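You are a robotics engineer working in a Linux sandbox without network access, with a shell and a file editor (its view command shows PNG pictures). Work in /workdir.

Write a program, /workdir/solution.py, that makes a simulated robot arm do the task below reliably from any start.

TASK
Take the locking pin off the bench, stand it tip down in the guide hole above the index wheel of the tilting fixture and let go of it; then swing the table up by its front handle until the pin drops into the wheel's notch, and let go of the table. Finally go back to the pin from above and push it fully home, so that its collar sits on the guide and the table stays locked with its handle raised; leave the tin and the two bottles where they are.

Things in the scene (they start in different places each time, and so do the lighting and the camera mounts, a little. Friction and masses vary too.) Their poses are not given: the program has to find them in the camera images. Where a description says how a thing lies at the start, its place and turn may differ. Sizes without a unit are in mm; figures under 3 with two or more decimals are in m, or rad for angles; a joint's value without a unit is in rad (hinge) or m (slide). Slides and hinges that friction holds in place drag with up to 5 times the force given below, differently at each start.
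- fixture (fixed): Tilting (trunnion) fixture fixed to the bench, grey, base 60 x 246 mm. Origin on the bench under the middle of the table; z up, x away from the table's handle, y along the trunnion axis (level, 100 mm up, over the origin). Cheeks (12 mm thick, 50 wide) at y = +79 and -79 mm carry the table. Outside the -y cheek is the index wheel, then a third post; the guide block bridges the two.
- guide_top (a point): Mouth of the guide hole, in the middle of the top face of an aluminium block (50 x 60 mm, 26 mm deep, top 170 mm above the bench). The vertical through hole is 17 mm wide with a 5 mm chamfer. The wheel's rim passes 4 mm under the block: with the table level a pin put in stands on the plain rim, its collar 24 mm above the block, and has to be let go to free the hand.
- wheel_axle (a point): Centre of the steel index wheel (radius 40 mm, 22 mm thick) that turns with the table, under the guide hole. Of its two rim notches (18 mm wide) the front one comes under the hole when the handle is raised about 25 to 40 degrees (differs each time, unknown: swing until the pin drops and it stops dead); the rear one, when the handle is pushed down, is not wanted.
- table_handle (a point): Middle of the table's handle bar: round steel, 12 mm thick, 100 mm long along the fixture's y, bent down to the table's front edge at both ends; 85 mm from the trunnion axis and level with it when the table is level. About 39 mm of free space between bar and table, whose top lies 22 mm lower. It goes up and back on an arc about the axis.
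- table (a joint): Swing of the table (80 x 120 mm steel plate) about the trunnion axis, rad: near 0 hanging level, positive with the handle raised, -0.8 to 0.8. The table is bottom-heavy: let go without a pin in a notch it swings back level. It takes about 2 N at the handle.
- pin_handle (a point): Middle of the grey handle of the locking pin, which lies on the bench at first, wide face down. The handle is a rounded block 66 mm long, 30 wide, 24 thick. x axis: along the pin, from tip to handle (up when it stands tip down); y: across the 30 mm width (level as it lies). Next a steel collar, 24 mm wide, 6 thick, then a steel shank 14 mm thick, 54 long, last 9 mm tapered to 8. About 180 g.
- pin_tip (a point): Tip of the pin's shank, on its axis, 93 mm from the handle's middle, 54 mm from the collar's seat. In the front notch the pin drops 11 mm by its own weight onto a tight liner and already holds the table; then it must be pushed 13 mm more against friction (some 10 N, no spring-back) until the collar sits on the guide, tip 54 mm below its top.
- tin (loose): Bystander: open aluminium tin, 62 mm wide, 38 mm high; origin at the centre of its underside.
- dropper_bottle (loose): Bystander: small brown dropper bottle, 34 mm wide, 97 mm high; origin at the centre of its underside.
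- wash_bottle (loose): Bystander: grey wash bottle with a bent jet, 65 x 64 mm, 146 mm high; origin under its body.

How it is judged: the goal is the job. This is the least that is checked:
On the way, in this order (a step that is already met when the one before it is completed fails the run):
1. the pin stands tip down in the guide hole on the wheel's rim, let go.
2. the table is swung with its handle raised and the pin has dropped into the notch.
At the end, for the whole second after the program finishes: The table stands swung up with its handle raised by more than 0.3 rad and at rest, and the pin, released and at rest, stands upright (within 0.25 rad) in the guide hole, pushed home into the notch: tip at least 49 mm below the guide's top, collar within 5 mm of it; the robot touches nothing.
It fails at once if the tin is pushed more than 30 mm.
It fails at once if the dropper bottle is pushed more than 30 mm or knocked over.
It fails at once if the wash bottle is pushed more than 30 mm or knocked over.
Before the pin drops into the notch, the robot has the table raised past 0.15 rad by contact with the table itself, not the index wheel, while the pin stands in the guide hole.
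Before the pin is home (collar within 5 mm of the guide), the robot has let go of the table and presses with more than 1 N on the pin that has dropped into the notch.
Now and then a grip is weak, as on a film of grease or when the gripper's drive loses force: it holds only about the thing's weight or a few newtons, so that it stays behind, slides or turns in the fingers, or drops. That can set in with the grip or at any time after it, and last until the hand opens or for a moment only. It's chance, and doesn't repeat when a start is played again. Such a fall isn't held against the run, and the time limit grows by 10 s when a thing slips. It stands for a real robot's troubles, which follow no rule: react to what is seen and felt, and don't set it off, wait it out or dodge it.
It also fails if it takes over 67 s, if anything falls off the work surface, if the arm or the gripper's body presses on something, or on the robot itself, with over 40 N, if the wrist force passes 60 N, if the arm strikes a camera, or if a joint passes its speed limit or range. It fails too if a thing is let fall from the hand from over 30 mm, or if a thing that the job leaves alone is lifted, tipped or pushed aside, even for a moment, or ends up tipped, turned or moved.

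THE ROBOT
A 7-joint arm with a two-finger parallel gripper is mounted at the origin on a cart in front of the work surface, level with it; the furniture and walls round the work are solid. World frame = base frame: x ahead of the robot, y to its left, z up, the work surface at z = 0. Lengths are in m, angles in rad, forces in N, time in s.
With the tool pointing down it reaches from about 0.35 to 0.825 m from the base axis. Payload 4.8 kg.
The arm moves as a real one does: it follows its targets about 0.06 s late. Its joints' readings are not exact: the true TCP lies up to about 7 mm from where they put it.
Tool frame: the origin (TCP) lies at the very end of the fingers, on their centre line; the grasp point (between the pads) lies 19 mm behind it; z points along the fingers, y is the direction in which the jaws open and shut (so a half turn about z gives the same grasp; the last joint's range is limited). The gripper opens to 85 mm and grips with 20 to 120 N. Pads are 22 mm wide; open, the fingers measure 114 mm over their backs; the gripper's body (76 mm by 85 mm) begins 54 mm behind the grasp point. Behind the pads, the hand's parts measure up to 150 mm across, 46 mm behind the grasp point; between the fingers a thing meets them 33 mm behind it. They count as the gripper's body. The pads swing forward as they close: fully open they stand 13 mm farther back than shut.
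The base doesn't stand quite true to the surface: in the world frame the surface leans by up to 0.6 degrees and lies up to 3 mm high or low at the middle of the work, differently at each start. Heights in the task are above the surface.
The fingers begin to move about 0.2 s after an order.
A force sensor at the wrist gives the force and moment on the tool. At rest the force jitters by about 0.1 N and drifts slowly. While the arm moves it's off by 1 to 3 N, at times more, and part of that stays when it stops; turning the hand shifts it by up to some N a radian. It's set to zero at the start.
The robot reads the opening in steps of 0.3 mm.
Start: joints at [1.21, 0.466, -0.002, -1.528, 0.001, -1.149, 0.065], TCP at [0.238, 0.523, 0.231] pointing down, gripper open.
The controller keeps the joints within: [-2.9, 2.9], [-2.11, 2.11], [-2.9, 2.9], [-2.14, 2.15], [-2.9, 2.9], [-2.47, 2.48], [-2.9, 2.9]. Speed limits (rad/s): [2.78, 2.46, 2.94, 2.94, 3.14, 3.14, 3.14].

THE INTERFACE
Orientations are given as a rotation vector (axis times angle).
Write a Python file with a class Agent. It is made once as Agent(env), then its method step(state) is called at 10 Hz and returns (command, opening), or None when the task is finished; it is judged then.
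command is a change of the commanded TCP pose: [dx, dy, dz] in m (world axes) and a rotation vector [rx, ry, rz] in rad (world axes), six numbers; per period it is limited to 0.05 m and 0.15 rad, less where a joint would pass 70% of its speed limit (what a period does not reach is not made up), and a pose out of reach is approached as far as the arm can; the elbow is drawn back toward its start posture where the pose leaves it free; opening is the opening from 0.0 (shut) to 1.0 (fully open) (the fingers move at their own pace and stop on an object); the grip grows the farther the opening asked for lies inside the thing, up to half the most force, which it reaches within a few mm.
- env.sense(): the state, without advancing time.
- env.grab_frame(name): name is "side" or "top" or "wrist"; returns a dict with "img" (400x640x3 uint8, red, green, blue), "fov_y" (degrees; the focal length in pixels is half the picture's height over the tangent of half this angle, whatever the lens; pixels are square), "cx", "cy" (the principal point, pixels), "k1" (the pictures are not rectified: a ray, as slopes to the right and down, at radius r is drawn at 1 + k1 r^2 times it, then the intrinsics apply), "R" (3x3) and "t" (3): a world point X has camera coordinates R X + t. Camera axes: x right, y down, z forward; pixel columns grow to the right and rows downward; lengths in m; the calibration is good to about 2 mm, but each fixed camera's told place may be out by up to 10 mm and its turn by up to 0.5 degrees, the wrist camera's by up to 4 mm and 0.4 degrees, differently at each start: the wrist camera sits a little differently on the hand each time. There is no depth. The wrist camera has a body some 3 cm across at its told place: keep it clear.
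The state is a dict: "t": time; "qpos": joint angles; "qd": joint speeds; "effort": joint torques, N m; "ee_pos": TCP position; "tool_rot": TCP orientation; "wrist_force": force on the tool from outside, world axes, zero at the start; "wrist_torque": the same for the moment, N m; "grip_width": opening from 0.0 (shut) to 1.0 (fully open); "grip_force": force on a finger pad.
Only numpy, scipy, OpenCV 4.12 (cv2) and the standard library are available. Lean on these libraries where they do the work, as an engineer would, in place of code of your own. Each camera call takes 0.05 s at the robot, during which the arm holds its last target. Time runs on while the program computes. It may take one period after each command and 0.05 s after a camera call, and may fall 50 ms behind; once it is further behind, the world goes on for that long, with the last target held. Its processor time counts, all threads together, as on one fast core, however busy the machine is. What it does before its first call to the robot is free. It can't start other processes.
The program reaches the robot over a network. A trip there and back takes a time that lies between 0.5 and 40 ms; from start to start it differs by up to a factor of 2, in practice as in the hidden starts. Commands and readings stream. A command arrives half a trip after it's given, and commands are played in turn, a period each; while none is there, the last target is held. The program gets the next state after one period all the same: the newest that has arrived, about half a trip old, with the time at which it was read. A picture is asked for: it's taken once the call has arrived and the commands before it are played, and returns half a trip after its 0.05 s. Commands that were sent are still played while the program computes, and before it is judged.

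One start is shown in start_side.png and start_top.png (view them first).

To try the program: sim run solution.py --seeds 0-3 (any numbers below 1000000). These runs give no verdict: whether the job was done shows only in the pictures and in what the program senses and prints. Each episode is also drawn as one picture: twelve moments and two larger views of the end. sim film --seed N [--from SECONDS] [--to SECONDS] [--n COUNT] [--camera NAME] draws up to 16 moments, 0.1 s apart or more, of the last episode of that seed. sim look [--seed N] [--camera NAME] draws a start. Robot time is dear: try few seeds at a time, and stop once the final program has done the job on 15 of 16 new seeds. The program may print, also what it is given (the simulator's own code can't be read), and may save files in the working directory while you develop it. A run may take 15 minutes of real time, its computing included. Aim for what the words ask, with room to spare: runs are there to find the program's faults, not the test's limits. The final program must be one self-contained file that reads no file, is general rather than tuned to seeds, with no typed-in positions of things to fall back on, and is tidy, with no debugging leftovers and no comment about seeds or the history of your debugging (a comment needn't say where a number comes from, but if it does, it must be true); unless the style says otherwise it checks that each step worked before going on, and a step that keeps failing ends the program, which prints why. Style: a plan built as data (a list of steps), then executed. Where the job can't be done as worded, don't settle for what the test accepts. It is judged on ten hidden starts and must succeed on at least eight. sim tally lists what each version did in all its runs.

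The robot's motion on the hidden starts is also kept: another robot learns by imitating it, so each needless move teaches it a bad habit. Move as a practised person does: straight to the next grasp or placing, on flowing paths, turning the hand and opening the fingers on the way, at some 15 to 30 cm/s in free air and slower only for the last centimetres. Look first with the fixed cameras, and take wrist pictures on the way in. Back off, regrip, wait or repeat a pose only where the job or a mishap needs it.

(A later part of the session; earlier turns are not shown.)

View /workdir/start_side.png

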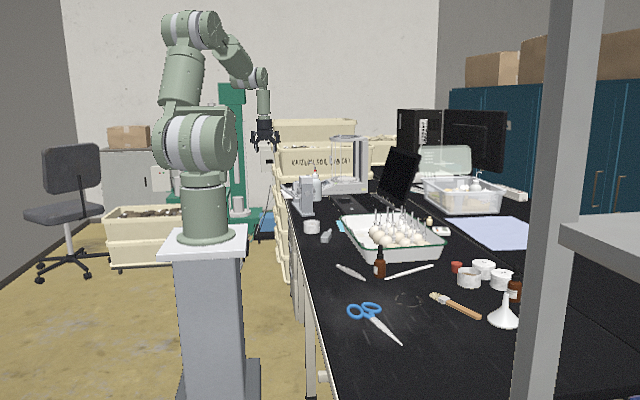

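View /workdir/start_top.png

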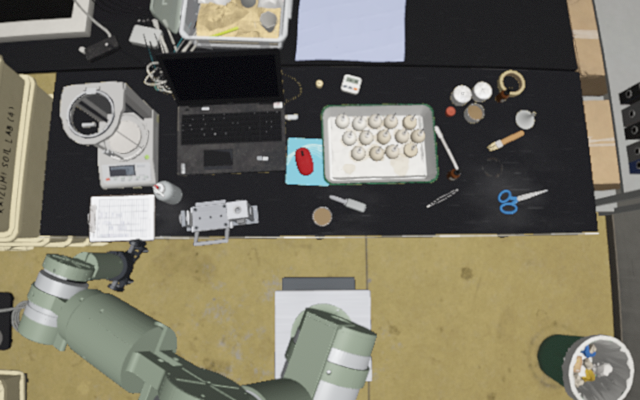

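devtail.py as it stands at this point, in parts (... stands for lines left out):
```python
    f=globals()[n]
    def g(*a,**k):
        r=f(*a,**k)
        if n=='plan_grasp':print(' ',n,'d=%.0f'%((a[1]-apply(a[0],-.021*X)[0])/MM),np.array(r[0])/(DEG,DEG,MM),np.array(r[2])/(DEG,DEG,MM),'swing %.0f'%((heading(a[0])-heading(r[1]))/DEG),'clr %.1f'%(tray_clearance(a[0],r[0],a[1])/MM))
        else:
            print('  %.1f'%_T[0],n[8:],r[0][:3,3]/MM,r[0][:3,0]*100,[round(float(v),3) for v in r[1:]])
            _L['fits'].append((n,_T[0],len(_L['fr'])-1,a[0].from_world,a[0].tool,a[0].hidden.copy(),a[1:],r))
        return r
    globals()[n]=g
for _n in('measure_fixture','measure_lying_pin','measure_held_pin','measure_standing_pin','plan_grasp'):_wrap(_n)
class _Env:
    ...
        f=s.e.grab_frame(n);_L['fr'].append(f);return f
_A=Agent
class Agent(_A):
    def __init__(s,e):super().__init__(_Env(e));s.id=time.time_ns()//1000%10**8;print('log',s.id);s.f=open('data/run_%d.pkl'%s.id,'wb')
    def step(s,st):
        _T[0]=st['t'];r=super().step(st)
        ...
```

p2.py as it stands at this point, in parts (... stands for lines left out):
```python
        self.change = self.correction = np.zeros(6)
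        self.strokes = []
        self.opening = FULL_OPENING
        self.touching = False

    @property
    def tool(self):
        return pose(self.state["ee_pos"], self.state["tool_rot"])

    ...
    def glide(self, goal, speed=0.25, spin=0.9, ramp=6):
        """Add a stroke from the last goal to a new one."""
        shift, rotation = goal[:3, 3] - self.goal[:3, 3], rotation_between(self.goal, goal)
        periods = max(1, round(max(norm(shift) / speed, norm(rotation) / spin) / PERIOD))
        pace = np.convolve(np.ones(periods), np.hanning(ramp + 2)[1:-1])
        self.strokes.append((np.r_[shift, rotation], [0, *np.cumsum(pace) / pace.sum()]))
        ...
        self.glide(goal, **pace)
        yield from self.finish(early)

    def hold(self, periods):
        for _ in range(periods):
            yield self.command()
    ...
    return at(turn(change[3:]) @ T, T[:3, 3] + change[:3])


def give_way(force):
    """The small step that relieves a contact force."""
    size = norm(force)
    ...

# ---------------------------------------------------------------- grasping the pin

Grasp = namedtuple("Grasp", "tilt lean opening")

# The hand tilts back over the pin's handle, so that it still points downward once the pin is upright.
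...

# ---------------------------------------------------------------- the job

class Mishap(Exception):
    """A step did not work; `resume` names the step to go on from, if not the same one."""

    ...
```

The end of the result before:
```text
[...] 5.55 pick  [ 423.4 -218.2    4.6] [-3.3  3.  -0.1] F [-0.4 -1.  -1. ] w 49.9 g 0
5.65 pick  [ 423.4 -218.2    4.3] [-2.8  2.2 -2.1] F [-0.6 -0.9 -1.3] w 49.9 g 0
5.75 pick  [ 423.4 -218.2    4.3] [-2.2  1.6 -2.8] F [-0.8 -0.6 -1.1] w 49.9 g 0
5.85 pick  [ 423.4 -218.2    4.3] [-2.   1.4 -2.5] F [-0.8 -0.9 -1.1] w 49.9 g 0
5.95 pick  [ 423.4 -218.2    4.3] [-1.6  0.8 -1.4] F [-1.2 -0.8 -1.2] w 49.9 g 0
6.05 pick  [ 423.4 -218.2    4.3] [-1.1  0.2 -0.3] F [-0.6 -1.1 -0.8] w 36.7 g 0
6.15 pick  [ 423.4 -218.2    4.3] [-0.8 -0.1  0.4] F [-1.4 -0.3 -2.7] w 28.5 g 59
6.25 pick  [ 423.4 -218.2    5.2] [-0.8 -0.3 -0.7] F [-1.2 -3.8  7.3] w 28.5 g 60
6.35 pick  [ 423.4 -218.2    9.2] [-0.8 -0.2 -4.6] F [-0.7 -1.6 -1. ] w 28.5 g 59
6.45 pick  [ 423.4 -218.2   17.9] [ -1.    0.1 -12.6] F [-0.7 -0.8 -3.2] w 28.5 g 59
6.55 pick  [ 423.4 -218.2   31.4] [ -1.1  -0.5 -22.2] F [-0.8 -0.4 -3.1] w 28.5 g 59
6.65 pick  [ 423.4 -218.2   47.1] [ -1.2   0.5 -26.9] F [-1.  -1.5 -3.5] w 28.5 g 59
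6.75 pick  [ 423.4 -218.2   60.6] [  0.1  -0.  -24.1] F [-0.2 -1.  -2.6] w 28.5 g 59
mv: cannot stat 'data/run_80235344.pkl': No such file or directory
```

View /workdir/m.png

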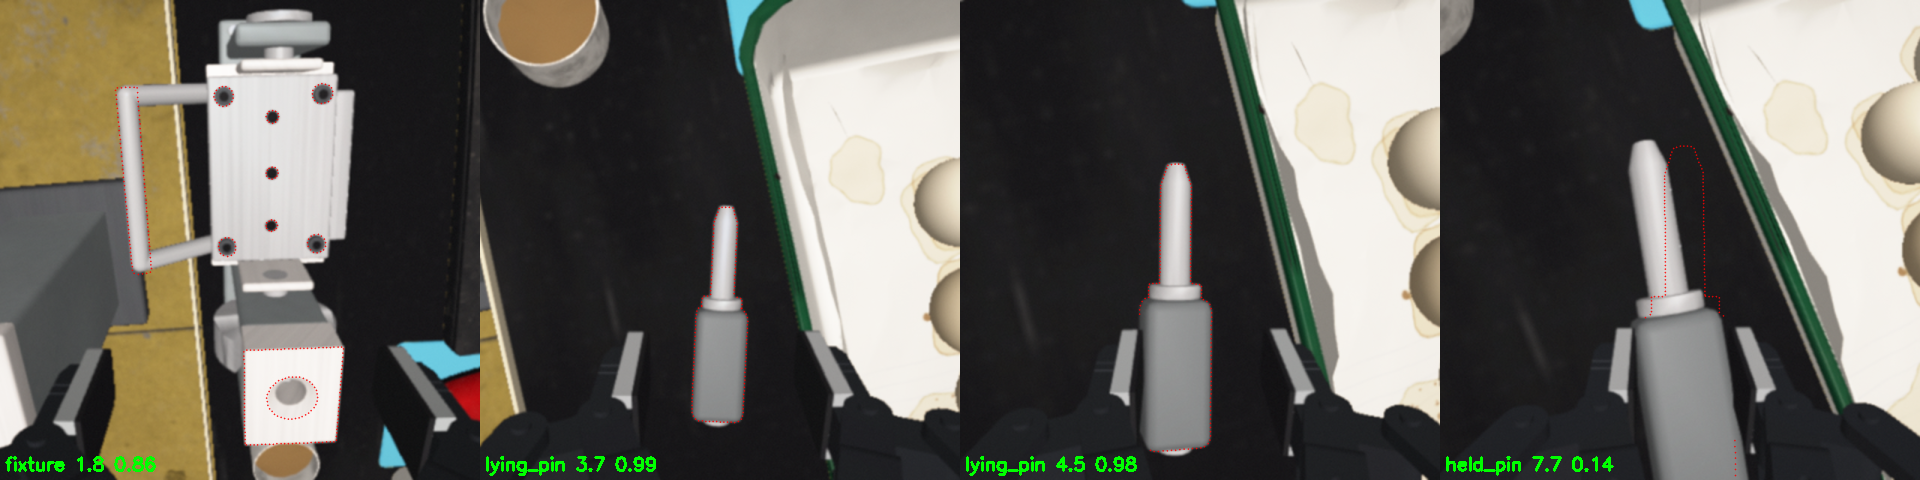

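```bash
cd /workdir; python3 - <<'E'
from ed import *
rep('devtail.py',"s.id=time.time_ns()//1000%10**8;print('log',s.id);s.f=open('data/run_%d.pkl'%s.id,'wb')","s.id,s.f=_open();print('log',s.id)")
rep('devtail.py',"_A=Agent","""def _open():
    for i in range(999):
        try:return i,open('data/run_%d.pkl'%i,'xb')
        except FileExistsError:pass
_A=Agent""")
span('devtail.py',"        if n=='plan_grasp'","        else:","        if n=='choose_grasp':print('  grasp',np.array(r[0])/(DEG,DEG,MM,MM,1),'room %.1f'%(r[1]/MM),'d=%.0f'%((a[2].tray[0][0]-apply(a[0],-.021*X)[0])/MM) if a[2].tray is not None else '')\n")
rep('devtail.py',"'plan_grasp'","'choose_grasp'")
rep('p1.py',"PIN = [rounded(box((-28, 28), (-10, 10), (-7, 7)), 5),","PIN = [np.vstack([rounded(box((-28, 28), (-10, 10), (-7, 7)), 5), lathe(X, [(34, 9)])]),")
rep('p1.py',"TRAY_HEIGHT = 59 * MM\n","""FIXTURE_BULK = [box((-92, 50), (-62, 100), (0, 125)), box((-42, 42), (-146, -62), (0, 170))]
TIN_RADIUS, TIN_HEIGHT = 31 * MM, 38 * MM
TRAY_HEIGHT = 59 * MM

HAND_BODY = [box((-38, 38), (-43, 43), (-73, -200)), box((69, 100), (-24, 7), (-127, -158))]  # with the camera
WRIST = -366 * MM * Z
""")
rep('p1.py',"""        return points, self.colours(self.project(points))""","""        pixels = self.project(points)
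        return points, self.colours(pixels) * self.sees(pixels)[..., None]""")
rep('p1.py',"""        grid = pixels[None].astype(np.float32)
        return cv2.remap(self.hidden, grid, None, cv2.INTER_NEAREST, borderValue=1)[0] == 0""","""        return cv2.remap(self.hidden, pixels.astype(np.float32), None, cv2.INTER_NEAREST, borderValue=1) == 0""")
rep('p1.py',"view.sees(outside)","view.sees(outside[None])[0]")
span('p1.py',"def spot_pin","def spot_fixture",'''def spot_pin(view, area=WORK_AREA):
    return search(view, PIN, greyness, *area, PIN_HALF_THICKNESS, 3 * MM, np.arange(0, 360, 6) * DEG, 9 * MM)


def spot_tin(view):
    """Centre of the tin, found by its brown contents, or None."""
    def brownness(colours):
        red, green, blue = np.moveaxis(colours, -1, 0)
        return (red > green) & (green > blue + 12)

    T, score = search(view, [lathe(Z, [(0, 27)])], brownness, *WORK_AREA, 25 * MM, 4 * MM, [0], 12 * MM)
    return T[:2, 3] if score > 0.6 else None


def spot_clear_place(view, pin):
    """The nearest patch of bare bench with room for the pin and the hand."""
    step = 5 * MM
    points, colours = view.plan(*WORK_AREA, 0, step)
    under_pin = box_distance(apply(inv(pin), points), np.vstack(PIN)) < 10 * MM
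    bare = ((colours.max(-1) < 85) | under_pin).astype(np.uint8)
    free = points[cv2.erode(bare, np.ones((round(0.13 / step), round(0.2 / step)))) > 0]
    middle = apply(pin, PIN_TIP / 3)
    return (free[np.argmin(norm(free - middle, axis=1))] if len(free) else middle)[:2]


''')
span('p1.py',"def measure_lying_pin","def measure_fixture",'''def match_pin(view, guess):
    middle = guess[:3, 3]
    return search(view, PIN, greyness, middle - 0.115, middle + 0.115, middle[2], 2 * MM,
                  heading(guess) + np.arange(-12, 13, 3) * DEG, 6 * MM)[0]


def measure_lying_pin(view, guess):
    return fit_rigid(view, PIN, lambda x: level_shift(guess, x), [5 * MM] * 3 + [4 * DEG], (10, 7, 4, 2))


''')
rep('p1.py',"def lathe",'''def box_distance(points, corners):
    """Distance from the corners' bounding box along the axis where it is greatest; negative inside."""
    return np.maximum(corners.min(0) - points, points - corners.max(0)).max(-1)


def lathe''')
span('p1.py',"def measure_held_pin","def upright_pin",'''def measure_held_pin(view, held):
    """Pose of the pin in the tool frame, allowing for its having slid or turned between the pads."""
    pinch = -7 * MM * Z

    def pose_of(x):
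        return view.tool @ pose(x[:3]) @ turn(x[3] * Y, pinch) @ turn(x[4] * held[:3, 2], pinch) @ held

    pin, support = fit_rigid(view, PIN, pose_of, [2 * MM, MM, 2 * MM, 2 * DEG, 2 * DEG], (10, 6, 3))
    if support < 0.8:
        candidates = [np.r_[-slide * held[:3, 0], angle * DEG, 0]
                      for angle in range(-96, 25, 8) for slide in (0, 10 * MM, 20 * MM)]
        other = fit_rigid(view, PIN, pose_of, [15 * MM, MM, 15 * MM, 1, 5 * DEG], (20, 14, 8, 4, 3),
                          best_outline(view, PIN, pose_of, candidates))
        if other[1] > support + 0.1:
            pin, support = other
    return inv(view.tool) @ pin, support


''')
s=open('p1.py').read();s=s[:s.index("def tray_edge")]+'''def find_tray(view, near):
    """Box round as much of the tray's green rim as is seen near a point on the bench, or None."""
    points, colours = view.plan(near - 0.15, near + 0.15, near[2] + TRAY_HEIGHT, 1.5 * MM)
    red, green, blue = np.moveaxis(colours, -1, 0)
    rim = points[(green > red + 20) & (green > blue + 10) & (green < 170)]
    if len(rim) < 60:
        return None
    low, high = np.percentile(rim, (3, 99), axis=0)
    return np.array([low - (0, 0.1, 0.1), high + (0.2, 0, 0)])
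''';open('p1.py','w').write(s)

rep('p2.py',"        periods = max(1,","""        swivel = hand_yaw(goal) - hand_yaw(self.goal)
        if abs(swivel) > 2.5 and swivel * rotation[2] < 0:  # the short way would pass the last joint's limit
            rotation *= 1 - 2 * np.pi / norm(rotation)
        periods = max(1,""")
rep('p2.py',"def give_way",'''def hand_yaw(tool):
    """Turn of the hand about the vertical from HAND_DOWN, counted within the last joint's range."""
    return (np.arctan2(tool[1, 1], tool[0, 1]) + 280 * DEG) % (2 * np.pi) - 280 * DEG


def give_way''')
span('p2.py',"Grasp = namedtuple","class Agent",'''Grasp = namedtuple("Grasp", "tilt lean opening along reverse", defaults=(-21 * MM, False))
Obstacles = namedtuple("Obstacles", "fixture tin tray")

# The hand tilts back over the pin's handle, so that it still points downward once the pin is upright.
# Beside the tray it also leans away from it. In order of preference:
CARRYING_GRASPS = [Grasp(tilt * DEG, lean * DEG, opening * MM) for tilt, lean, opening in
                   ((30, 0, 50), (30, 5, 45), (25, 10, 43), (20, 15, 42), (15, 18, 42))]
# Grasps that only serve to move a badly placed pin to a clear patch of bench.
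SHIFTING_GRASPS = [Grasp(tilt * DEG, lean * DEG, 42 * MM, along * MM, reverse)
                   for tilt, lean in ((0, 0), (25, 0), (-25, 0), (0, 20), (0, -20))
                   for along in (-15, 15) for reverse in (False, True)]
ROOM_WANTED = 2.5 * MM


def level_frame(pin):
    """The lying pin's frame with z up, and the height of its axis above the bench."""
    on_wide_face = abs(pin[2, 2]) > 0.7
    return pose(pin[:3, 3], heading(pin) * Z), PIN_HALF_THICKNESS if on_wide_face else PIN_WIDTH / 2


def grasp_pose(pin, grasp):
    """Tool pose with the pads on the pin's handle, just clear of the bench."""
    frame, height = level_frame(pin)
    hand = turn(grasp.lean * X) @ turn((np.pi + grasp.tilt) * Y) @ turn(grasp.reverse * np.pi * Z)
    lowest = min(apply(hand, np.vstack(hand_shape(width)))[:, 2].min() for width in (PIN_WIDTH, grasp.opening))
    return frame @ at(hand, np.array([grasp.along, 0, 3.5 * MM - height - lowest]))


def grasp_room(pin, grasp, obstacles):
    """Least distance from the hand to the things around the pin; negative where it can't be got there."""
    tool = grasp_pose(pin, grasp)
    if not -225 * DEG < hand_yaw(tool) < 16 * DEG or norm(apply(tool, WRIST)[:2]) < 0.35:
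        return -1.0
    shares = np.linspace(0, 0.5, 4)[:, None, None, None]
    hand = apply(tool, np.vstack([(shares * part + (1 - shares) * part[:, None]).reshape(-1, 3)
                                  for part in hand_shape(grasp.opening) + HAND_BODY]))
    distances = [box_distance(apply(inv(obstacles.fixture), hand), bulk) for bulk in FIXTURE_BULK]
    if obstacles.tray is not None:
        distances.append(box_distance(hand, obstacles.tray))
    if obstacles.tin is not None:
        distances.append(np.maximum(norm(hand[:, :2] - obstacles.tin, axis=1) - TIN_RADIUS, hand[:, 2] - TIN_HEIGHT))
    return np.min(distances)


def choose_grasp(pin, grasps, obstacles):
    """The first of the grasps that has room, else the roomiest, and its room."""
    rooms = []
    for grasp in grasps:
        rooms.append(grasp_room(pin, grasp, obstacles))
        if rooms[-1] > ROOM_WANTED:
            break
    return grasps[np.argmax(rooms)], max(rooms)


def has_slipped(before, after):
    return norm(apply(before, PIN_TIP) - apply(after, PIN_TIP)) > 10 * MM


# ---------------------------------------------------------------- the job

class Mishap(Exception):
    """A step did not work; `resume` is the action to go on from, if not the one the plan names."""

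    def __init__(self, reason, resume=None):
        super().__init__(reason)
        self.resume = resume


class Job:
    """What is known about the scene, and the actions the plan is made of."""

    def __init__(self, env, arm):
        self.env, self.arm = env, arm
        self.start = arm.tool
        self.tool_in_camera = self.mount_correction = None
        self.fixture = self.tin = self.tray = self.clear_place = None
        self.table_angle = self.bench_height = 0.0
        self.pin = None  # in the world; None while it is in the hand or lost
        self.held = self.grasp = None  # the pin in the tool frame, and how it was taken

    # ---- looking

    def wrist_view(self):
        view = View(self.env.grab_frame("wrist"))
        view.tool = inv(view.from_world) @ self.tool_in_camera
        view.from_world = self.mount_correction @ view.from_world
        view.hide(hand_shape(self.arm.width), view.tool)
        return view

    def update_fixture(self, view):
        fixture, angle, support = measure_fixture(view, self.fixture, self.table_angle,
                                                  [2 * MM] * 3 + [0.5 * DEG, 0.02], (8, 4, 3))
        if support > 0.55:
            self.fixture, self.table_angle = fixture, angle

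    def update_lying_pin(self, view, guess):
        """Measure the pin on the bench, on its wide face or its narrow one; tell whether it is there."""
        frame, _ = level_frame(guess)
        pin, support = measure_lying_pin(view, frame)
        if self.held is not None:
            other = measure_lying_pin(view, frame @ turn(90 * DEG * X))
            pin, support = max((pin, support), other, key=lambda result: result[1])
        self.pin = pin if support > 0.55 else None
        return self.pin is not None

    def update_standing_pin(self, view, depth):
        pin, support = measure_standing_pin(view, self.fixture, depth)
        self.pin = pin if support > 0.45 and pin[2, 0] > np.cos(0.3) else None
        return self.pin is not None

    def survey(self):
        top, wrist = View(self.env.grab_frame("top")), View(self.env.grab_frame("wrist"))
        wrist.tool = self.arm.tool
        self.tool_in_camera = wrist.from_world @ wrist.tool
        self.mount_correction, support = calibrate_mount(wrist, self.arm.width)
        self.pin, pin_score = spot_pin(top)
        self.fixture, fixture_score = spot_fixture(top)
        if min(support, pin_score, fixture_score) < 0.4:
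            yield from self.arm.hold(1)
            raise Mishap("the pin, the fixture or the fingers are not seen")
        self.tin = spot_tin(top)
        self.clear_place = spot_clear_place(top, self.pin)

    def pass_over_fixture(self):
        yield from self.arm.move(self.fixture @ at(HAND_DOWN, np.array([-0.02, -0.09, 0.23])), BLEND)
        view = self.wrist_view()
        fixture, angle, support = measure_fixture(view, match_table_dots(view, self.fixture), 0,
                                                  [5 * MM] * 3 + [3 * DEG, 0.04], (8, 4, 3))
        if support < 0.55:
            raise Mishap("the fixture's outline does not fit the wrist picture")
        self.fixture, self.table_angle = fixture, angle

    def find_pin(self):
        """Look for a pin that has left the hand: from where the hand is, from above, then with the top camera."""
        if self.pin is not None:
            return
        arm = self.arm
        arm.opening = CARRYING_GRASPS[0].opening
        yield from arm.finish()
        yield from arm.hold(4)
        above = at(turn(-20 * DEG * Z) @ HAND_DOWN, np.r_[arm.goal[:2, 3], 0.3])
        for lookout in (arm.goal, above):
            yield from arm.move(lookout, ramp=1 if lookout is arm.goal else 6)
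            view = self.wrist_view()
            guess, score = spot_pin(view)
            if score > 0.45 and self.update_lying_pin(view, match_pin(view, guess)):
                return
            if self.update_standing_pin(view, RIM_DEPTH):
                raise Mishap("the pin has slid into the guide by itself", Job.release_pin)
        yield from arm.move(at(above, np.r_[self.start[:2, 3], 0.3]))
        self.pin, score = spot_pin(View(self.env.grab_frame("top")))
        if score < 0.45:
            self.pin = None
            raise Mishap("the pin is nowhere to be seen")
        yield from arm.move(at(above, np.r_[self.pin[:2, 3], 0.25]), BLEND)

    # ---- the pin, from the bench to the guide

    def look_at_lying_pin(self, rough):
        view = self.wrist_view()
        if not self.update_lying_pin(view, match_pin(view, self.pin) if rough else self.pin):
            raise Mishap("the pin does not lie where it was expected")
        self.bench_height = self.pin[2, 3] - level_frame(self.pin)[1]
        if rough:
            self.tray = find_tray(view, np.r_[self.pin[:2, 3], self.bench_height])

    def approach_pin(self):
        """Look at the pin and what is around it on the way in, and choose the grasp."""
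        self.arm.opening = CARRYING_GRASPS[0].opening
        lookout = level_frame(self.pin)[0] @ at(turn(200 * DEG * Y), np.array([-0.01, 0, 0.1]))
        if self.held is not None and not -60 * DEG < hand_yaw(lookout) < 16 * DEG:
            lookout = at(turn(-60 * DEG * Z) @ HAND_DOWN, apply(self.pin, PIN_TIP / 3) + 0.12 * Z)
        if norm(self.pin[:2, 3] - apply(self.fixture, GUIDE)[:2]) < 0.18:
            lookout[2, 3] = 0.2
        yield from self.arm.move(lookout, 3)
        self.look_at_lying_pin(rough=True)
        obstacles = Obstacles(self.fixture, self.tin, self.tray)
        self.grasp, room = choose_grasp(self.pin, CARRYING_GRASPS + SHIFTING_GRASPS, obstacles)
        if room < -4 * MM:
            raise Mishap("there is no room for the hand beside the pin")

    def grip_pin(self):
        arm = self.arm
        arm.opening = self.grasp.opening
        yield from arm.move(raised(grasp_pose(self.pin, self.grasp), 35 * MM), 2, speed=0.18, spin=0.7)
        self.look_at_lying_pin(rough=False)
        hand = grasp_pose(self.pin, self.grasp)
        arm.glide(raised(hand, arm.goal[2, 3] - hand[2, 3]), ramp=3)
        if not (yield from arm.feel(hand, speed=0.07)):
            yield from arm.move(raised(arm.goal, 40 * MM))
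            raise Mishap("the hand met something on its way down to the pin")
        yield from arm.set_fingers(FIRM_ON_PIN)
        self.held, self.pin = inv(arm.tool) @ self.pin, None

    def holds_pin(self):
        return self.arm.width > FIRM_ON_PIN + 4 * MM

    def lift_pin(self):
        arm = self.arm
        taken_at = arm.goal
        yield from arm.move(raised(taken_at, 0.07), 3, speed=0.18)
        if self.grasp in SHIFTING_GRASPS:
            yield from self.lay_pin_down(self.hand_at_clear_place())
            raise Mishap("the pin lay badly and has been moved to a clear place")
        held, support = measure_held_pin(self.wrist_view(), self.held)
        if not self.holds_pin():
            raise Mishap("the pin stayed behind")
        if support < 0.55 or has_slipped(self.held, held):
            yield from self.lay_pin_down(taken_at)
            raise Mishap("the pin slipped in the fingers")
        self.held = held

    def hand_at_clear_place(self):
        middle = np.r_[self.clear_place, self.bench_height + PIN_HALF_THICKNESS + 3 * MM]
        return grasp_pose(pose(middle, -105 * DEG * Z) @ pose(-PIN_TIP / 3), self.grasp)

    def lay_pin_down(self, hand):
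        """Lower the pin in an easy grip, so that the bench can turn it level if it hangs, and let go."""
        arm = self.arm
        yield from arm.move(raised(hand, 0.08), 2)
        if self.holds_pin():
            if self.grasp not in SHIFTING_GRASPS:
                arm.opening = arm.width
            yield from arm.feel(raised(hand, 3 * MM), speed=0.05)
            yield from arm.set_fingers(self.grasp.opening)
            yield from arm.move(raised(hand, 0.08))

    def hand_for_pin(self, depth):
        """Tool pose that holds the pin upright at a depth in the guide, with the hand out over the table."""
        pin = upright_pin(self.fixture, depth)
        jaws = self.held[1, :3]
        return pin @ turn(-np.arctan2(jaws[2], jaws[1]) * X) @ inv(self.held)

    def carry(self, goal, early, **pace):
        for command in self.arm.move(goal, early, **pace):
            yield command
            if not self.holds_pin():
                self.arm.brake()
                raise Mishap("the pin dropped", Job.find_pin)

    def carry_pin(self):
        hover = self.hand_for_pin(HOVER_DEPTH)
        back = (self.arm.goal[:3, 3] - hover[:3, 3]) * (1, 1, 0)
        yield from self.carry(pose(0.07 * back / norm(back) + 8 * MM * Z) @ hover, BLEND + 1)

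    def aim_pin(self):
        """Hold the tip over the hole and see both in one picture."""
        yield from self.carry(self.hand_for_pin(HOVER_DEPTH), 1, speed=0.18)
        view = self.wrist_view()
        held, support = measure_held_pin(view, self.held)
        if support < 0.5:
            yield from self.carry(at(self.arm.goal, np.r_[self.clear_place, self.arm.goal[2, 3]]), 8)
            yield from self.lay_pin_down(self.hand_at_clear_place())
            raise Mishap("the pin can't be made out in the fingers", Job.find_pin)
        slipped, self.held = has_slipped(self.held, held), held
        if slipped:
            raise Mishap("the pin shifted in the fingers")
        view.hide(PIN, view.tool @ held)
        self.update_fixture(view)

    def insert_pin(self):
        arm = self.arm
        depth, offset, blocked = -3 * MM, np.zeros(3), 0
        yield from self.carry(self.hand_for_pin(depth), 1, speed=0.08, ramp=5)
        rest = arm.force
        while depth < RIM_DEPTH - 2 * MM and blocked < 6:
            force = arm.force - rest
            arm.touching = norm(force) > 2.5
            offset += give_way(force * (1, 1, 0))
            if force[2] > 6:
                blocked += 1
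                depth -= MM
            else:
                depth += (2.5 if depth < RIM_DEPTH - 7 * MM and not arm.touching else 1) * MM
            arm.set_target(pose(offset) @ self.hand_for_pin(depth))
            yield arm.command()
        arm.touching = False
        if depth < 12 * MM and not self.update_standing_pin(self.wrist_view(), RIM_DEPTH):
            raise Mishap("the pin does not go into the hole")

    def release_pin(self):
        arm = self.arm
        yield from arm.set_fingers(62 * MM)
        yield from arm.move(arm.goal @ pose(-60 * MM * Z), 3, speed=0.2)
        if not self.update_standing_pin(self.wrist_view(), RIM_DEPTH):
            raise Mishap("the pin does not stand in the guide")

    # ---- the table

    def hand_on_handle(self, angle):
        hand = self.fixture @ turn(-10 * DEG * X) @ HAND_DOWN
        return at(hand, apply(table_pose(self.fixture, angle), HANDLE)) @ pose(18 * MM * Z)

    def grip_handle(self):
        """Take the bar lightly, so that it can turn between the pads."""
        arm = self.arm
        arm.opening = AROUND_BAR
        yield from arm.move(raised(self.hand_on_handle(self.table_angle), 50 * MM), 2)
        self.update_fixture(self.wrist_view())
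        reached = yield from arm.feel(self.hand_on_handle(self.table_angle), 2, speed=0.12)
        if reached:
            yield from arm.set_fingers(LIGHT_ON_BAR)
        else:
            yield from self.leave_handle()
            raise Mishap("the hand met something on its way down to the handle")

    def leave_handle(self):
        arm = self.arm
        if arm.width < AROUND_BAR - 12 * MM:
            yield from arm.set_fingers(AROUND_BAR)
        arm.touching = False
        yield from arm.move(arm.goal @ pose(-50 * MM * Z), 3, speed=0.2)
        view = self.wrist_view()
        self.table_angle = match_table_angle(view, self.fixture)
        self.update_fixture(view)

    def swing_table(self):
        """Lead the handle up its arc until it stops dead, then ease it back toward the pin while letting go."""
        arm = self.arm
        arm.touching = True
        angle, offset, loads = self.table_angle, np.zeros(3), [0.0]

        def lead(to_angle):
            nonlocal offset
            force, along = arm.force - arm.rest_force, table_pose(self.fixture, angle)[:3, 2]
            offset += give_way(force - (force @ along) * along)
            arm.set_target(pose(offset) @ self.hand_on_handle(to_angle))
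            yield arm.command()
            loads.append((arm.rest_force - arm.force) @ along)
            return to_angle

        while angle < 0.95 and arm.width > LIGHT_ON_BAR - 3 * MM:
            if loads[-1] > 25 or angle > 0.42 and loads[-1] > np.median(loads[-9:]) + 5:
                break
            arm.opening += 0.3 * MM * ((arm.grip > 28) - (arm.grip < 8))
            angle = yield from lead(angle + np.clip(min(0.012 * len(loads), (0.52 - angle) / 3), 0.018, 0.05))
        for count, back in enumerate((0.02, 0.035, 0.04, 0.035, 0.02, 0, 0)):
            if count == 3:
                arm.opening = AROUND_BAR
            angle = yield from lead(angle - back * (angle > 0.2))

    def release_table(self):
        yield from self.leave_handle()
        if self.table_angle < 0.25:
            yield from self.arm.hold(6)
            self.table_angle = match_table_angle(self.wrist_view(), self.fixture)
            raise Mishap("the table swung back")

    # ---- the pin, home

    def push_pin(self):
        arm = self.arm
        arm.opening = 0
        hand = self.fixture @ HAND_DOWN
        above = apply(upright_pin(self.fixture, NOTCH_DEPTH), PIN_TOP) + 35 * MM * Z
        yield from arm.move(at(hand, above + (arm.goal[:3, 3] - above) * (0.5, 0.5, 0)), BLEND + 1)
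        yield from arm.move(at(hand, above), 1, speed=0.18)
        view = self.wrist_view()
        if not self.update_standing_pin(view, NOTCH_DEPTH):
            raise Mishap("the pin is not seen in the guide")
        view.hide(PIN, self.pin)
        self.update_fixture(view)
        home = apply(upright_pin(self.fixture, HOME_DEPTH), PIN_TOP)[2]
        top = np.r_[apply(self.pin, PIN_TOP)[:2], home + HOME_DEPTH - NOTCH_DEPTH]
        yield from arm.feel(at(hand, top + 3 * MM * Z), 1, speed=0.1)
        loads, seated = [0.0], False
        while not seated and (left := arm.tool[2, 3] - home) > -7 * MM and loads[-1] < 38:
            sideways = give_way((arm.force - arm.rest_force) * (1, 1, 0))
            arm.set_target(pose(sideways - (0.9 if left > 3 * MM else 0.4) * MM * Z) @ arm.goal)
            yield arm.command()
            loads.append((arm.force - arm.rest_force)[2])
            arm.touching = loads[-1] > 3
            seated = left < 4.5 * MM and loads[-1] > np.median(loads[-7:]) + 4.5
        print('push', round(left / MM, 1), np.array(loads))
        arm.set_target(raised(arm.goal, MM))
        arm.touching = False
        yield from arm.move(raised(arm.goal, 40 * MM), speed=0.2)
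        if not seated:
            raise Mishap("the collar did not come down on the guide")

    def check_lock(self):
        yield from self.arm.hold(1)
        view = self.wrist_view()
        self.table_angle = match_table_angle(view, self.fixture)
        if self.table_angle < 0.25:
            raise Mishap("the table is not raised", Job.grip_handle)
        if not self.update_standing_pin(view, HOME_DEPTH):
            raise Mishap("the pin is not seen home in the guide")


# ---------------------------------------------------------------- the plan

Step = namedtuple("Step", "name action retry_from")

PLAN = [
    Step("survey the bench", Job.survey, Job.survey),
    Step("pass over the fixture", Job.pass_over_fixture, Job.pass_over_fixture),
    Step("find the pin if it is lost", Job.find_pin, Job.find_pin),
    Step("approach the pin", Job.approach_pin, Job.find_pin),
    Step("grip the pin", Job.grip_pin, Job.find_pin),
    Step("lift the pin", Job.lift_pin, Job.find_pin),
    Step("carry the pin to the guide", Job.carry_pin, Job.find_pin),
    Step("aim the pin at the hole", Job.aim_pin, Job.aim_pin),
    Step("lower the pin onto the wheel", Job.insert_pin, Job.aim_pin),
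    Step("let go of the pin", Job.release_pin, Job.find_pin),
    Step("grip the table's handle", Job.grip_handle, Job.grip_handle),
    Step("swing the table up", Job.swing_table, Job.grip_handle),
    Step("let go of the table", Job.release_table, Job.grip_handle),
    Step("push the pin home", Job.push_pin, Job.push_pin),
    Step("check the lock", Job.check_lock, Job.push_pin),
]
MAX_FAILURES = 4


def execute(plan, job):
    """Run the steps in turn, going back after a mishap; yields the robot's commands."""
    actions = [step.action for step in plan]
    failures = [0] * len(plan)
    index = 0
    while index < len(plan):
        step = plan[index]
        try:
            yield from step.action(job)
            index += 1
        except Mishap as mishap:
            print(f"{job.arm.state['t']:.1f} s, {step.name}: {mishap}")
            failures[index] += 1
            if failures[index] == MAX_FAILURES:
                print(f"giving up: '{step.name}' failed {MAX_FAILURES} times")
                yield from job.arm.finish()
                return
            index = actions.index(mishap.resume or step.retry_from)
    print(f"done: the pin is home and the table is locked at {job.table_angle:.2f} rad")


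''')
rep('p2.py',"    def hold(self",'''    def feel(self, goal, early=0, **pace):
        """Move, but stop on meeting something; tell whether the goal was reached."""
        self.rest_force = self.force
        for command in self.move(goal, early, **pace):
            yield command
            if norm(self.force - self.rest_force) > 10:
                self.set_target(raised(self.tool, 3 * MM))
                yield self.command()
                return False
            self.rest_force += np.clip(0.3 * (self.force - self.rest_force), -0.3, 0.3)
        return True

    def brake(self):
        """Drop all strokes and coast to a stop."""
        self.set_target(self.target)
        self.goal = displaced(self.target, 1.5 * self.change)
        self.strokes = [(1.5 * self.change, [0, 0.5, 0.83, 1])]

    def hold(self''')
rep('p2.py',"        self.touching = False\n\n","        self.touching = False\n        self.rest_force = self.force  # the sensor's reading out of contact, as last seen by feel()\n\n")
rep('p2.py',"    def glide",'''    @property
    def grip(self):
        return float(self.state["grip_force"])

    def glide''')
rep('p2.py',"class Mishap",'''# Openings asked of the fingers: the farther inside the thing, the harder the grip.
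FIRM_ON_PIN = 16 * MM
AROUND_BAR, LIGHT_ON_BAR = 34 * MM, 10.8 * MM
HOVER_DEPTH = -20 * MM


class Mishap''')
rep('p1.py',"BAR_THICKNESS = 12 * MM\n","")
rep('p1.py',"    return pose(-80 * MM * Z) @ T, score","    return pose(-80 * MM * Z) @ T")
rep('p1.py',"T, score = search(view, TABLE_DOTS","T, _ = search(view, TABLE_DOTS")
rep('p1.py',"def spot_pin(view, area=WORK_AREA):","def spot_pin(view):");rep('p1.py',"*area,","*WORK_AREA,")
E
bash go.sh 0-3; python3 show.py 0;  python3 show.py 0 swing lower
```

View /workdir/m.png

```text
seed 0: ran (25.63 s, 0.31 s of it while the program computed)
  peaks (forces smoothed over 0.04 s; joint_speed as a share of its limit): {'wrist_N': 56.18, 'joint_speed': 0.73}
  printed:
    log 1
      1.8 fixture [387.7 301.    1.3] [99.9 -3.8  0. ] [0.026, 0.859]
      3.8 lying_pin [ 455.  -191.2    8.9] [-24.2 -97.    0. ] [0.943]
      grasp [ 20.  15.  42. -21.   0.] room 3.8 d=35
      4.5 lying_pin [ 455.5 -190.7   10. ] [-24.6 -96.9   0. ] [0.95]
      6.6 held_pin [-20.1  -1.2  -5.9] [-94.6   0.8 -32.4] [0.958]
      9.2 held_pin [-19.8  -0.9  -3.5] [-94.6   1.  -32.5] [0.911]
      9.2 fixture [388.7 300.2   2.5] [99.9 -4.1  0. ] [0.026, 0.871]
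      12.7 standing_pin [378.  203.  235.5] [-8.3  7.4 99.4] [0.818]
      14.2 fixture [389.2 299.5  -0. ] [99.9 -4.4  0. ] [0.017, 0.846]
      19.2 fixture [389.4 299.4  -0.7] [99.9 -4.6  0. ] [0.431, 0.788]
      20.5 standing_pin [392.2 200.6 222.5] [11.3  6.  99.2] [0.859]
      20.5 fixture [386.6 301.5   1.4] [99.9 -3.5  0. ] [0.431, 0.828]
    push -0.4 [ 0.   1.7 -0.4 -0.4 -0.4 -0.3  2.4  9.7 10.3  9.8 10.4 10.6 11.1 11.3 11.6 11.1 11.6 11.7 12.  12.  12.1 14.5 21.3]
      24.3 standing_pin [390.8 198.6 210.7] [14.7 -0.1 98.9] [0.925]
    done: the pin is home and the table is locked at 0.36 rad
seed 1: stopped at 6.40 s: the force at the wrist passed 60 N (6.4 s, 0.31 s of it while the program computed)
  peaks (forces smoothed over 0.04 s; joint_speed as a share of its limit): {'wrist_N': 60.65, 'joint_speed': 0.3}
  printed:
    log 0
      2.1 fixture [467.3 262.8  -3.8] [95.8 28.7  0. ] [0.036, 0.894]
      4.1 lying_pin [ 411.4 -238.4    3.9] [-52.2 -85.3   0. ] [0.698]
      grasp [ 30.   0.  50. -21.   0.] room 37.2 d=79
      4.8 lying_pin [ 412.5 -236.     7.4] [-52.5 -85.1   0. ] [0.925]
seed 2: ran (30.06 s, 0.53 s of it while the program computed)
  peaks (forces smoothed over 0.04 s; joint_speed as a share of its limit): {'wrist_N': 59.41, 'joint_speed': 0.63}
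  printed:
    log 3
      2.1 fixture [447.1 254.4  -1.8] [100.   -1.5   0. ] [0.018, 0.896]
      4.0 lying_pin [ 405.2 -233.9    3.6] [-52.4 -85.1   0. ] [0.906]
      grasp [ 30.   0.  50. -21.   0.] room 40.3 d=82
      4.7 lying_pin [ 405.7 -232.5    3.8] [-52.5 -85.1   0. ] [0.924]
      6.9 held_pin [-18.9  -2.1 -12.3] [-86.5   1.6 -50.1] [0.26]
    6.9 s, lift the pin: the pin stayed behind
      7.7 lying_pin [ 405.4 -231.5    4.1] [-53.3 -84.6   0. ] [0.926]
      7.7 lying_pin [ 404.9 -231.4    8.7] [-53.7 -84.4   0. ] [0.659]
      8.4 lying_pin [ 404.9 -231.7    3.5] [-53.3 -84.6   0. ] [0.938]
      8.4 lying_pin [ 404.6 -231.5    8.5] [-53.6 -84.5   0. ] [0.646]
      grasp [ 30.   0.  50. -21.   0.] room 42.0 d=83
      9.1 lying_pin [ 405.2 -231.4    4. ] [-53.3 -84.6   0. ] [0.919]
      9.1 lying_pin [ 405.2 -231.1    5.7] [-53.5 -84.5   0. ] [0.72]
      11.3 held_pin [-17.2   0.1 -11.5] [-88.3  -1.4 -46.8] [0.991]
      14.1 held_pin [-17.5   0.7 -11. ] [-89.2  -0.5 -45.3] [0.877]
      14.1 fixture [447.6 254.3  -1.3] [100.   -1.9   0. ] [0.018, 0.66]
      17.1 standing_pin [435.6 156.2 231.7] [-12.8   6.4  99. ] [0.723]
      18.4 fixture [447.6 253.6  -3.1] [100.   -1.9   0. ] [0.06, 0.835]
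      23.2 fixture [448.1 253.7  -2.6] [100.   -1.9   0. ] [0.457, 0.847]
      24.6 standing_pin [454.  153.7 218.6] [11.7  4.4 99.2] [0.84]
      24.6 fixture [446.7 255.6  -1.4] [100.   -1.6   0. ] [0.465, 0.936]
    push -1.4 [ 0.   0.1  0.8  0.8  1.1  0.5  0.3  0.7  3.8 10.2 10.4 10.6 10.8 11.1 11.2 12.2 11.8 11.7 12.1 12.1 12.4 12.5 12.6 12.8 13.2 13.3 18.5]
      28.7 standing_pin [452.3 152.6 206.2] [13.4  0.  99.1] [0.926]
    done: the pin is home and the table is locked at 0.42 rad
seed 3: stopped at 6.22 s: the force at the wrist passed 60 N (6.22 s, 0.29 s of it while the program computed)
  peaks (forces smoothed over 0.04 s; joint_speed as a share of its limit): {'wrist_N': 60.33, 'joint_speed': 0.29}
  printed:
    log 2
      2.0 fixture [447.4 306.9  -4.9] [98.8 15.6  0. ] [0.041, 0.959]
      3.9 lying_pin [ 398.2 -172.5    3. ] [-30.9 -95.1   0. ] [0.935]
      grasp [ 30.   0.  50. -21.   0.] room 38.0 d=91
      4.6 lying_pin [ 399.4 -171.2    4.1] [-31.  -95.1   0. ] [0.936]
seed 0 drawn, picture: /workdir/pics/film_35_0.png
seed 1 drawn, picture: /workdir/pics/film_35_1.png
seed 2 drawn, picture: /workdir/pics/film_35_2.png
seed 3 drawn, picture: /workdir/pics/film_35_3.png
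4 run
9.22 lower [385.  199.3 262.8] [ 0.6 -5.7 -4. ] F [-2.4 -3.4 -6.3] w 29.3 g 57
9.38 lower [385.  199.5 260.3] [ 0.6 -5.2 -2. ] F [-2.  -3.7 -5.6] w 29.3 g 57
9.47 lower [385.1 199.8 256. ] [ 1.5 -5.2  3. ] F [-1.8 -4.  -5.1] w 29.3 g 57
9.57 lower [385.2 200.2 251.7] [ 1.6 -3.1  4.3] F [-1.6 -3.6 -5.6] w 29.3 g 57
9.68 lower [385.2 200.4 249.2] [ 1.4 -1.4  2.1] F [-1.6 -3.6 -5.3] w 29.3 g 57
9.78 lower [385.2 200.5 246.1] [ 0.9 -2.5  1.4] F [-2.  -3.2 -5.8] w 29.3 g 57
9.88 lower [385.2 200.5 243.6] [-0.1 -4.7  1.4] F [-2.3 -3.6 -5.4] w 29.3 g 57
9.97 lower [385.2 200.5 241.1] [-0.2 -5.1  0.5] F [-2.8 -3.4 -5.7] w 29.3 g 57
10.07 lower [385.2 200.5 238.6] [ 0.1 -4.5 -0.4] F [-2.  -2.8 -5.6] w 29.3 g 57
10.18 lower [385.2 200.5 236.1] [ 0.1 -4.2 -0.8] F [-1.9 -2.3 -5.6] w 29.3 g 57
10.28 lower [385.2 200.5 233.6] [ 0.1 -4.2 -0.2] F [-2.2 -3.  -5.5] w 29.3 g 57
10.38 lower [385.2 200.5 231.1] [ 0.1 -4.   1.1] F [-2.  -3.4 -5.6] w 29.3 g 57
10.47 lower [385.2 200.5 228.6] [ 0.2 -3.7  2. ] F [-1.7 -3.5 -5.3] w 29.3 g 57
10.57 lower [385.2 200.5 226.1] [ 0.2 -3.6  1.9] F [-2.  -3.7 -5.3] w 29.3 g 57
10.68 lower [385.2 200.5 223.6] [ 0.  -3.7  1.6] F [-1.8 -3.6 -5. ] w 29.3 g 57
10.78 lower [385.2 200.5 221.1] [-0.1 -3.9  1.5] F [-2.2 -3.2 -5.2] w 29.3 g 57
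10.88 lower [385.2 200.5 220.1] [-0.1 -4.   0. ] F [-1.6 -2.6 -5.3] w 29.3 g 58
10.97 lower [385.2 200.5 219.1] [-0.1 -4.1 -1.3] F [-0.9 -1.9 -5.2] w 29.3 g 58
11.07 lower [385.2 200.5 218.1] [-0.  -4.2 -2. ] F [-1.1 -1.4 -5.6] w 29.3 g 58
11.18 lower [385.2 200.5 219.1] [ 0.4 -4.  -4.1] F [-3.4 -2.2  2.7] w 29.3 g 58
11.28 lower [385.2 200.5 220.1] [ 0.9 -3.7 -5. ] F [-3.  -3.2  0.3] w 29.3 g 58
11.38 lower [385.2 200.5 219.1] [ 1.2 -3.2 -3.9] F [-2.3 -4.  -4.8] w 29.3 g 57
11.47 lower [385.2 200.5 218.1] [ 1.5 -2.7 -2.7] F [-1.7 -3.4 -6.3] w 29.3 g 57
11.57 lower [385.2 200.5 217.1] [ 0.6 -3.  -1.6] F [-2.  -3.5 -5.5] w 29.3 g 57
15.38 swing [304.  300.   85.3] [ 0.4 -1.6 -2.5] F [-7.  -2.7 -0.8] w 11.2 g 22
15.47 swing [304.1 300.   87.3] [ 0.2 -1.6 -4.2] F [-2.7 -1.3 -1.3] w 11.2 g 22
15.57 swing [304.2 299.6  90.3] [ 0.2 -1.2 -6.2] F [-5.3 -8.7 -1.8] w 11.2 g 22
15.68 swing [305.  299.4  94.4] [-0.6 -0.9 -8.3] F [ 5.5 -5.2 -4.8] w 11.2 g 22
15.78 swing [306.5 299.6  98.4] [-1.9 -1.1 -9.5] F [15.2  4.2 -6.2] w 11.2 g 23
15.88 swing [307.9 300.1 102.5] [ -2.8  -1.9 -10. ] F [16.6 18.5 -5.5] w 11.2 g 23
15.97 swing [309.7 300.6 106.4] [-3.7 -2.3 -9.6] F [13.5 13.8 -7. ] w 11.2 g 23
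16.07 swing [311.5 301.  110.3] [-4.6 -2.7 -9.5] F [ 9.4 10.3 -7.9] w 11.2 g 23
16.18 swing [313.4 301.4 114.2] [-5.5 -3.2 -9.8] F [ 5.4  9.9 -7.2] w 11.2 g 23
16.27 swing [315.  301.6 117.4] [-6.  -3.6 -9.5] F [ 1.3  8.  -6. ] w 11.2 g 23
16.38 swing [316.1 301.8 119.5] [-5.9 -3.8 -8.2] F [-2.6  5.6 -4.5] w 11.2 g 23
16.48 swing [316.8 301.9 121. ] [-5.4 -3.9 -6.8] F [-4.8  4.4 -4. ] w 11.2 g 23
16.57 swing [317.5 301.9 122.3] [-5.3 -4.  -6.2] F [-4.7  3.8 -3.2] w 11.2 g 23
16.68 swing [318.2 302.  123.7] [-5.4 -4.1 -6.2] F [-5.7  3.5 -2.7] w 11.2 g 23
16.77 swing [318.9 302.1 125.1] [-5.5 -4.2 -6.4] F [-6.8  3.5 -2.5] w 11.2 g 23
16.88 swing [319.6 302.1 126.4] [-5.6 -4.3 -6.5] F [-6.4  2.9 -2.2] w 11.2 g 23
16.98 swing [320.3 302.2 127.8] [-5.5 -4.4 -6.4] F [-7.5  2.5 -0.7] w 11.2 g 23
17.07 swing [321.1 302.2 129.1] [-5.5 -4.5 -6.2] F [-6.4  2.  -2.3] w 11.2 g 23
17.18 swing [321.8 302.1 130.5] [-5.3 -4.4 -6. ] F [-7.8 -0.5 -1.6] w 11.2 g 23
17.27 swing [322.6 302.1 131.8] [-5.4 -4.4 -6. ] F [-7.9 -0.1 -1.6] w 11.2 g 23
17.38 swing [323.4 302.1 133.1] [-5.5 -4.4 -6.1] F [-8.2 -0.2 -2.8] w 11.2 g 23
17.48 swing [324.3 302.  134.3] [-5.5 -4.4 -6. ] F [-7.5  0.2 -2.2] w 11.2 g 23
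17.57 swing [325.2 302.  135.6] [-5.5 -4.4 -6. ] F [-8.5  0.1 -2.2] w 11.2 g 23
17.68 swing [326.  302.  136.9] [-5.6 -4.4 -6. ] F [-8.6  0.1 -2. ] w 11.2 g 23
17.77 swing [326.9 301.9 138.1] [-5.7 -4.4 -6. ] F [-8.4  0.1 -2. ] w 11.2 g 23
17.88 swing [327.9 301.9 139.3] [-5.8 -4.4 -6. ] F [-8.8  0.1 -3.5] w 11.2 g 23
17.98 swing [328.9 301.8 140.4] [-6.  -4.4 -6. ] F [-9.1  0.4 -6.4] w 11.2 g 22
18.07 swing [327.8 301.9 139.2] [-4.2 -4.4 -3.8] F [-10.2   1.1 -10. ] w 11.2 g 22
18.18 swing [325.8 301.8 136.9] [-1.9 -4.3 -1.1] F [-11.7  -5.  -11.1] w 11.2 g 22
18.27 swing [323.6 301.4 134.3] [ 0.3 -3.8  1.5] F [-12.8 -12.1  -8.9] w 11.2 g 22
18.38 swing [321.4 301.  132.3] [ 2.4 -3.5  3.1] F [-17.1 -10.2   1. ] w 11.2 g 23
18.48 swing [319.7 301.  131.4] [ 2.6 -3.5  2.1] F [-21.4  -1.7  13.4] w 11.2 g 25
18.57 swing [319.3 301.  131.6] [ 1.6 -3.4  0. ] F [-10.9  -1.5   7.2] w 11.2 g 24
18.68 swing [319.3 301.  131.6] [ 1.6 -3.1 -0.7] F [-1.6  0.1 -0.6] w 24.5 g 0
```

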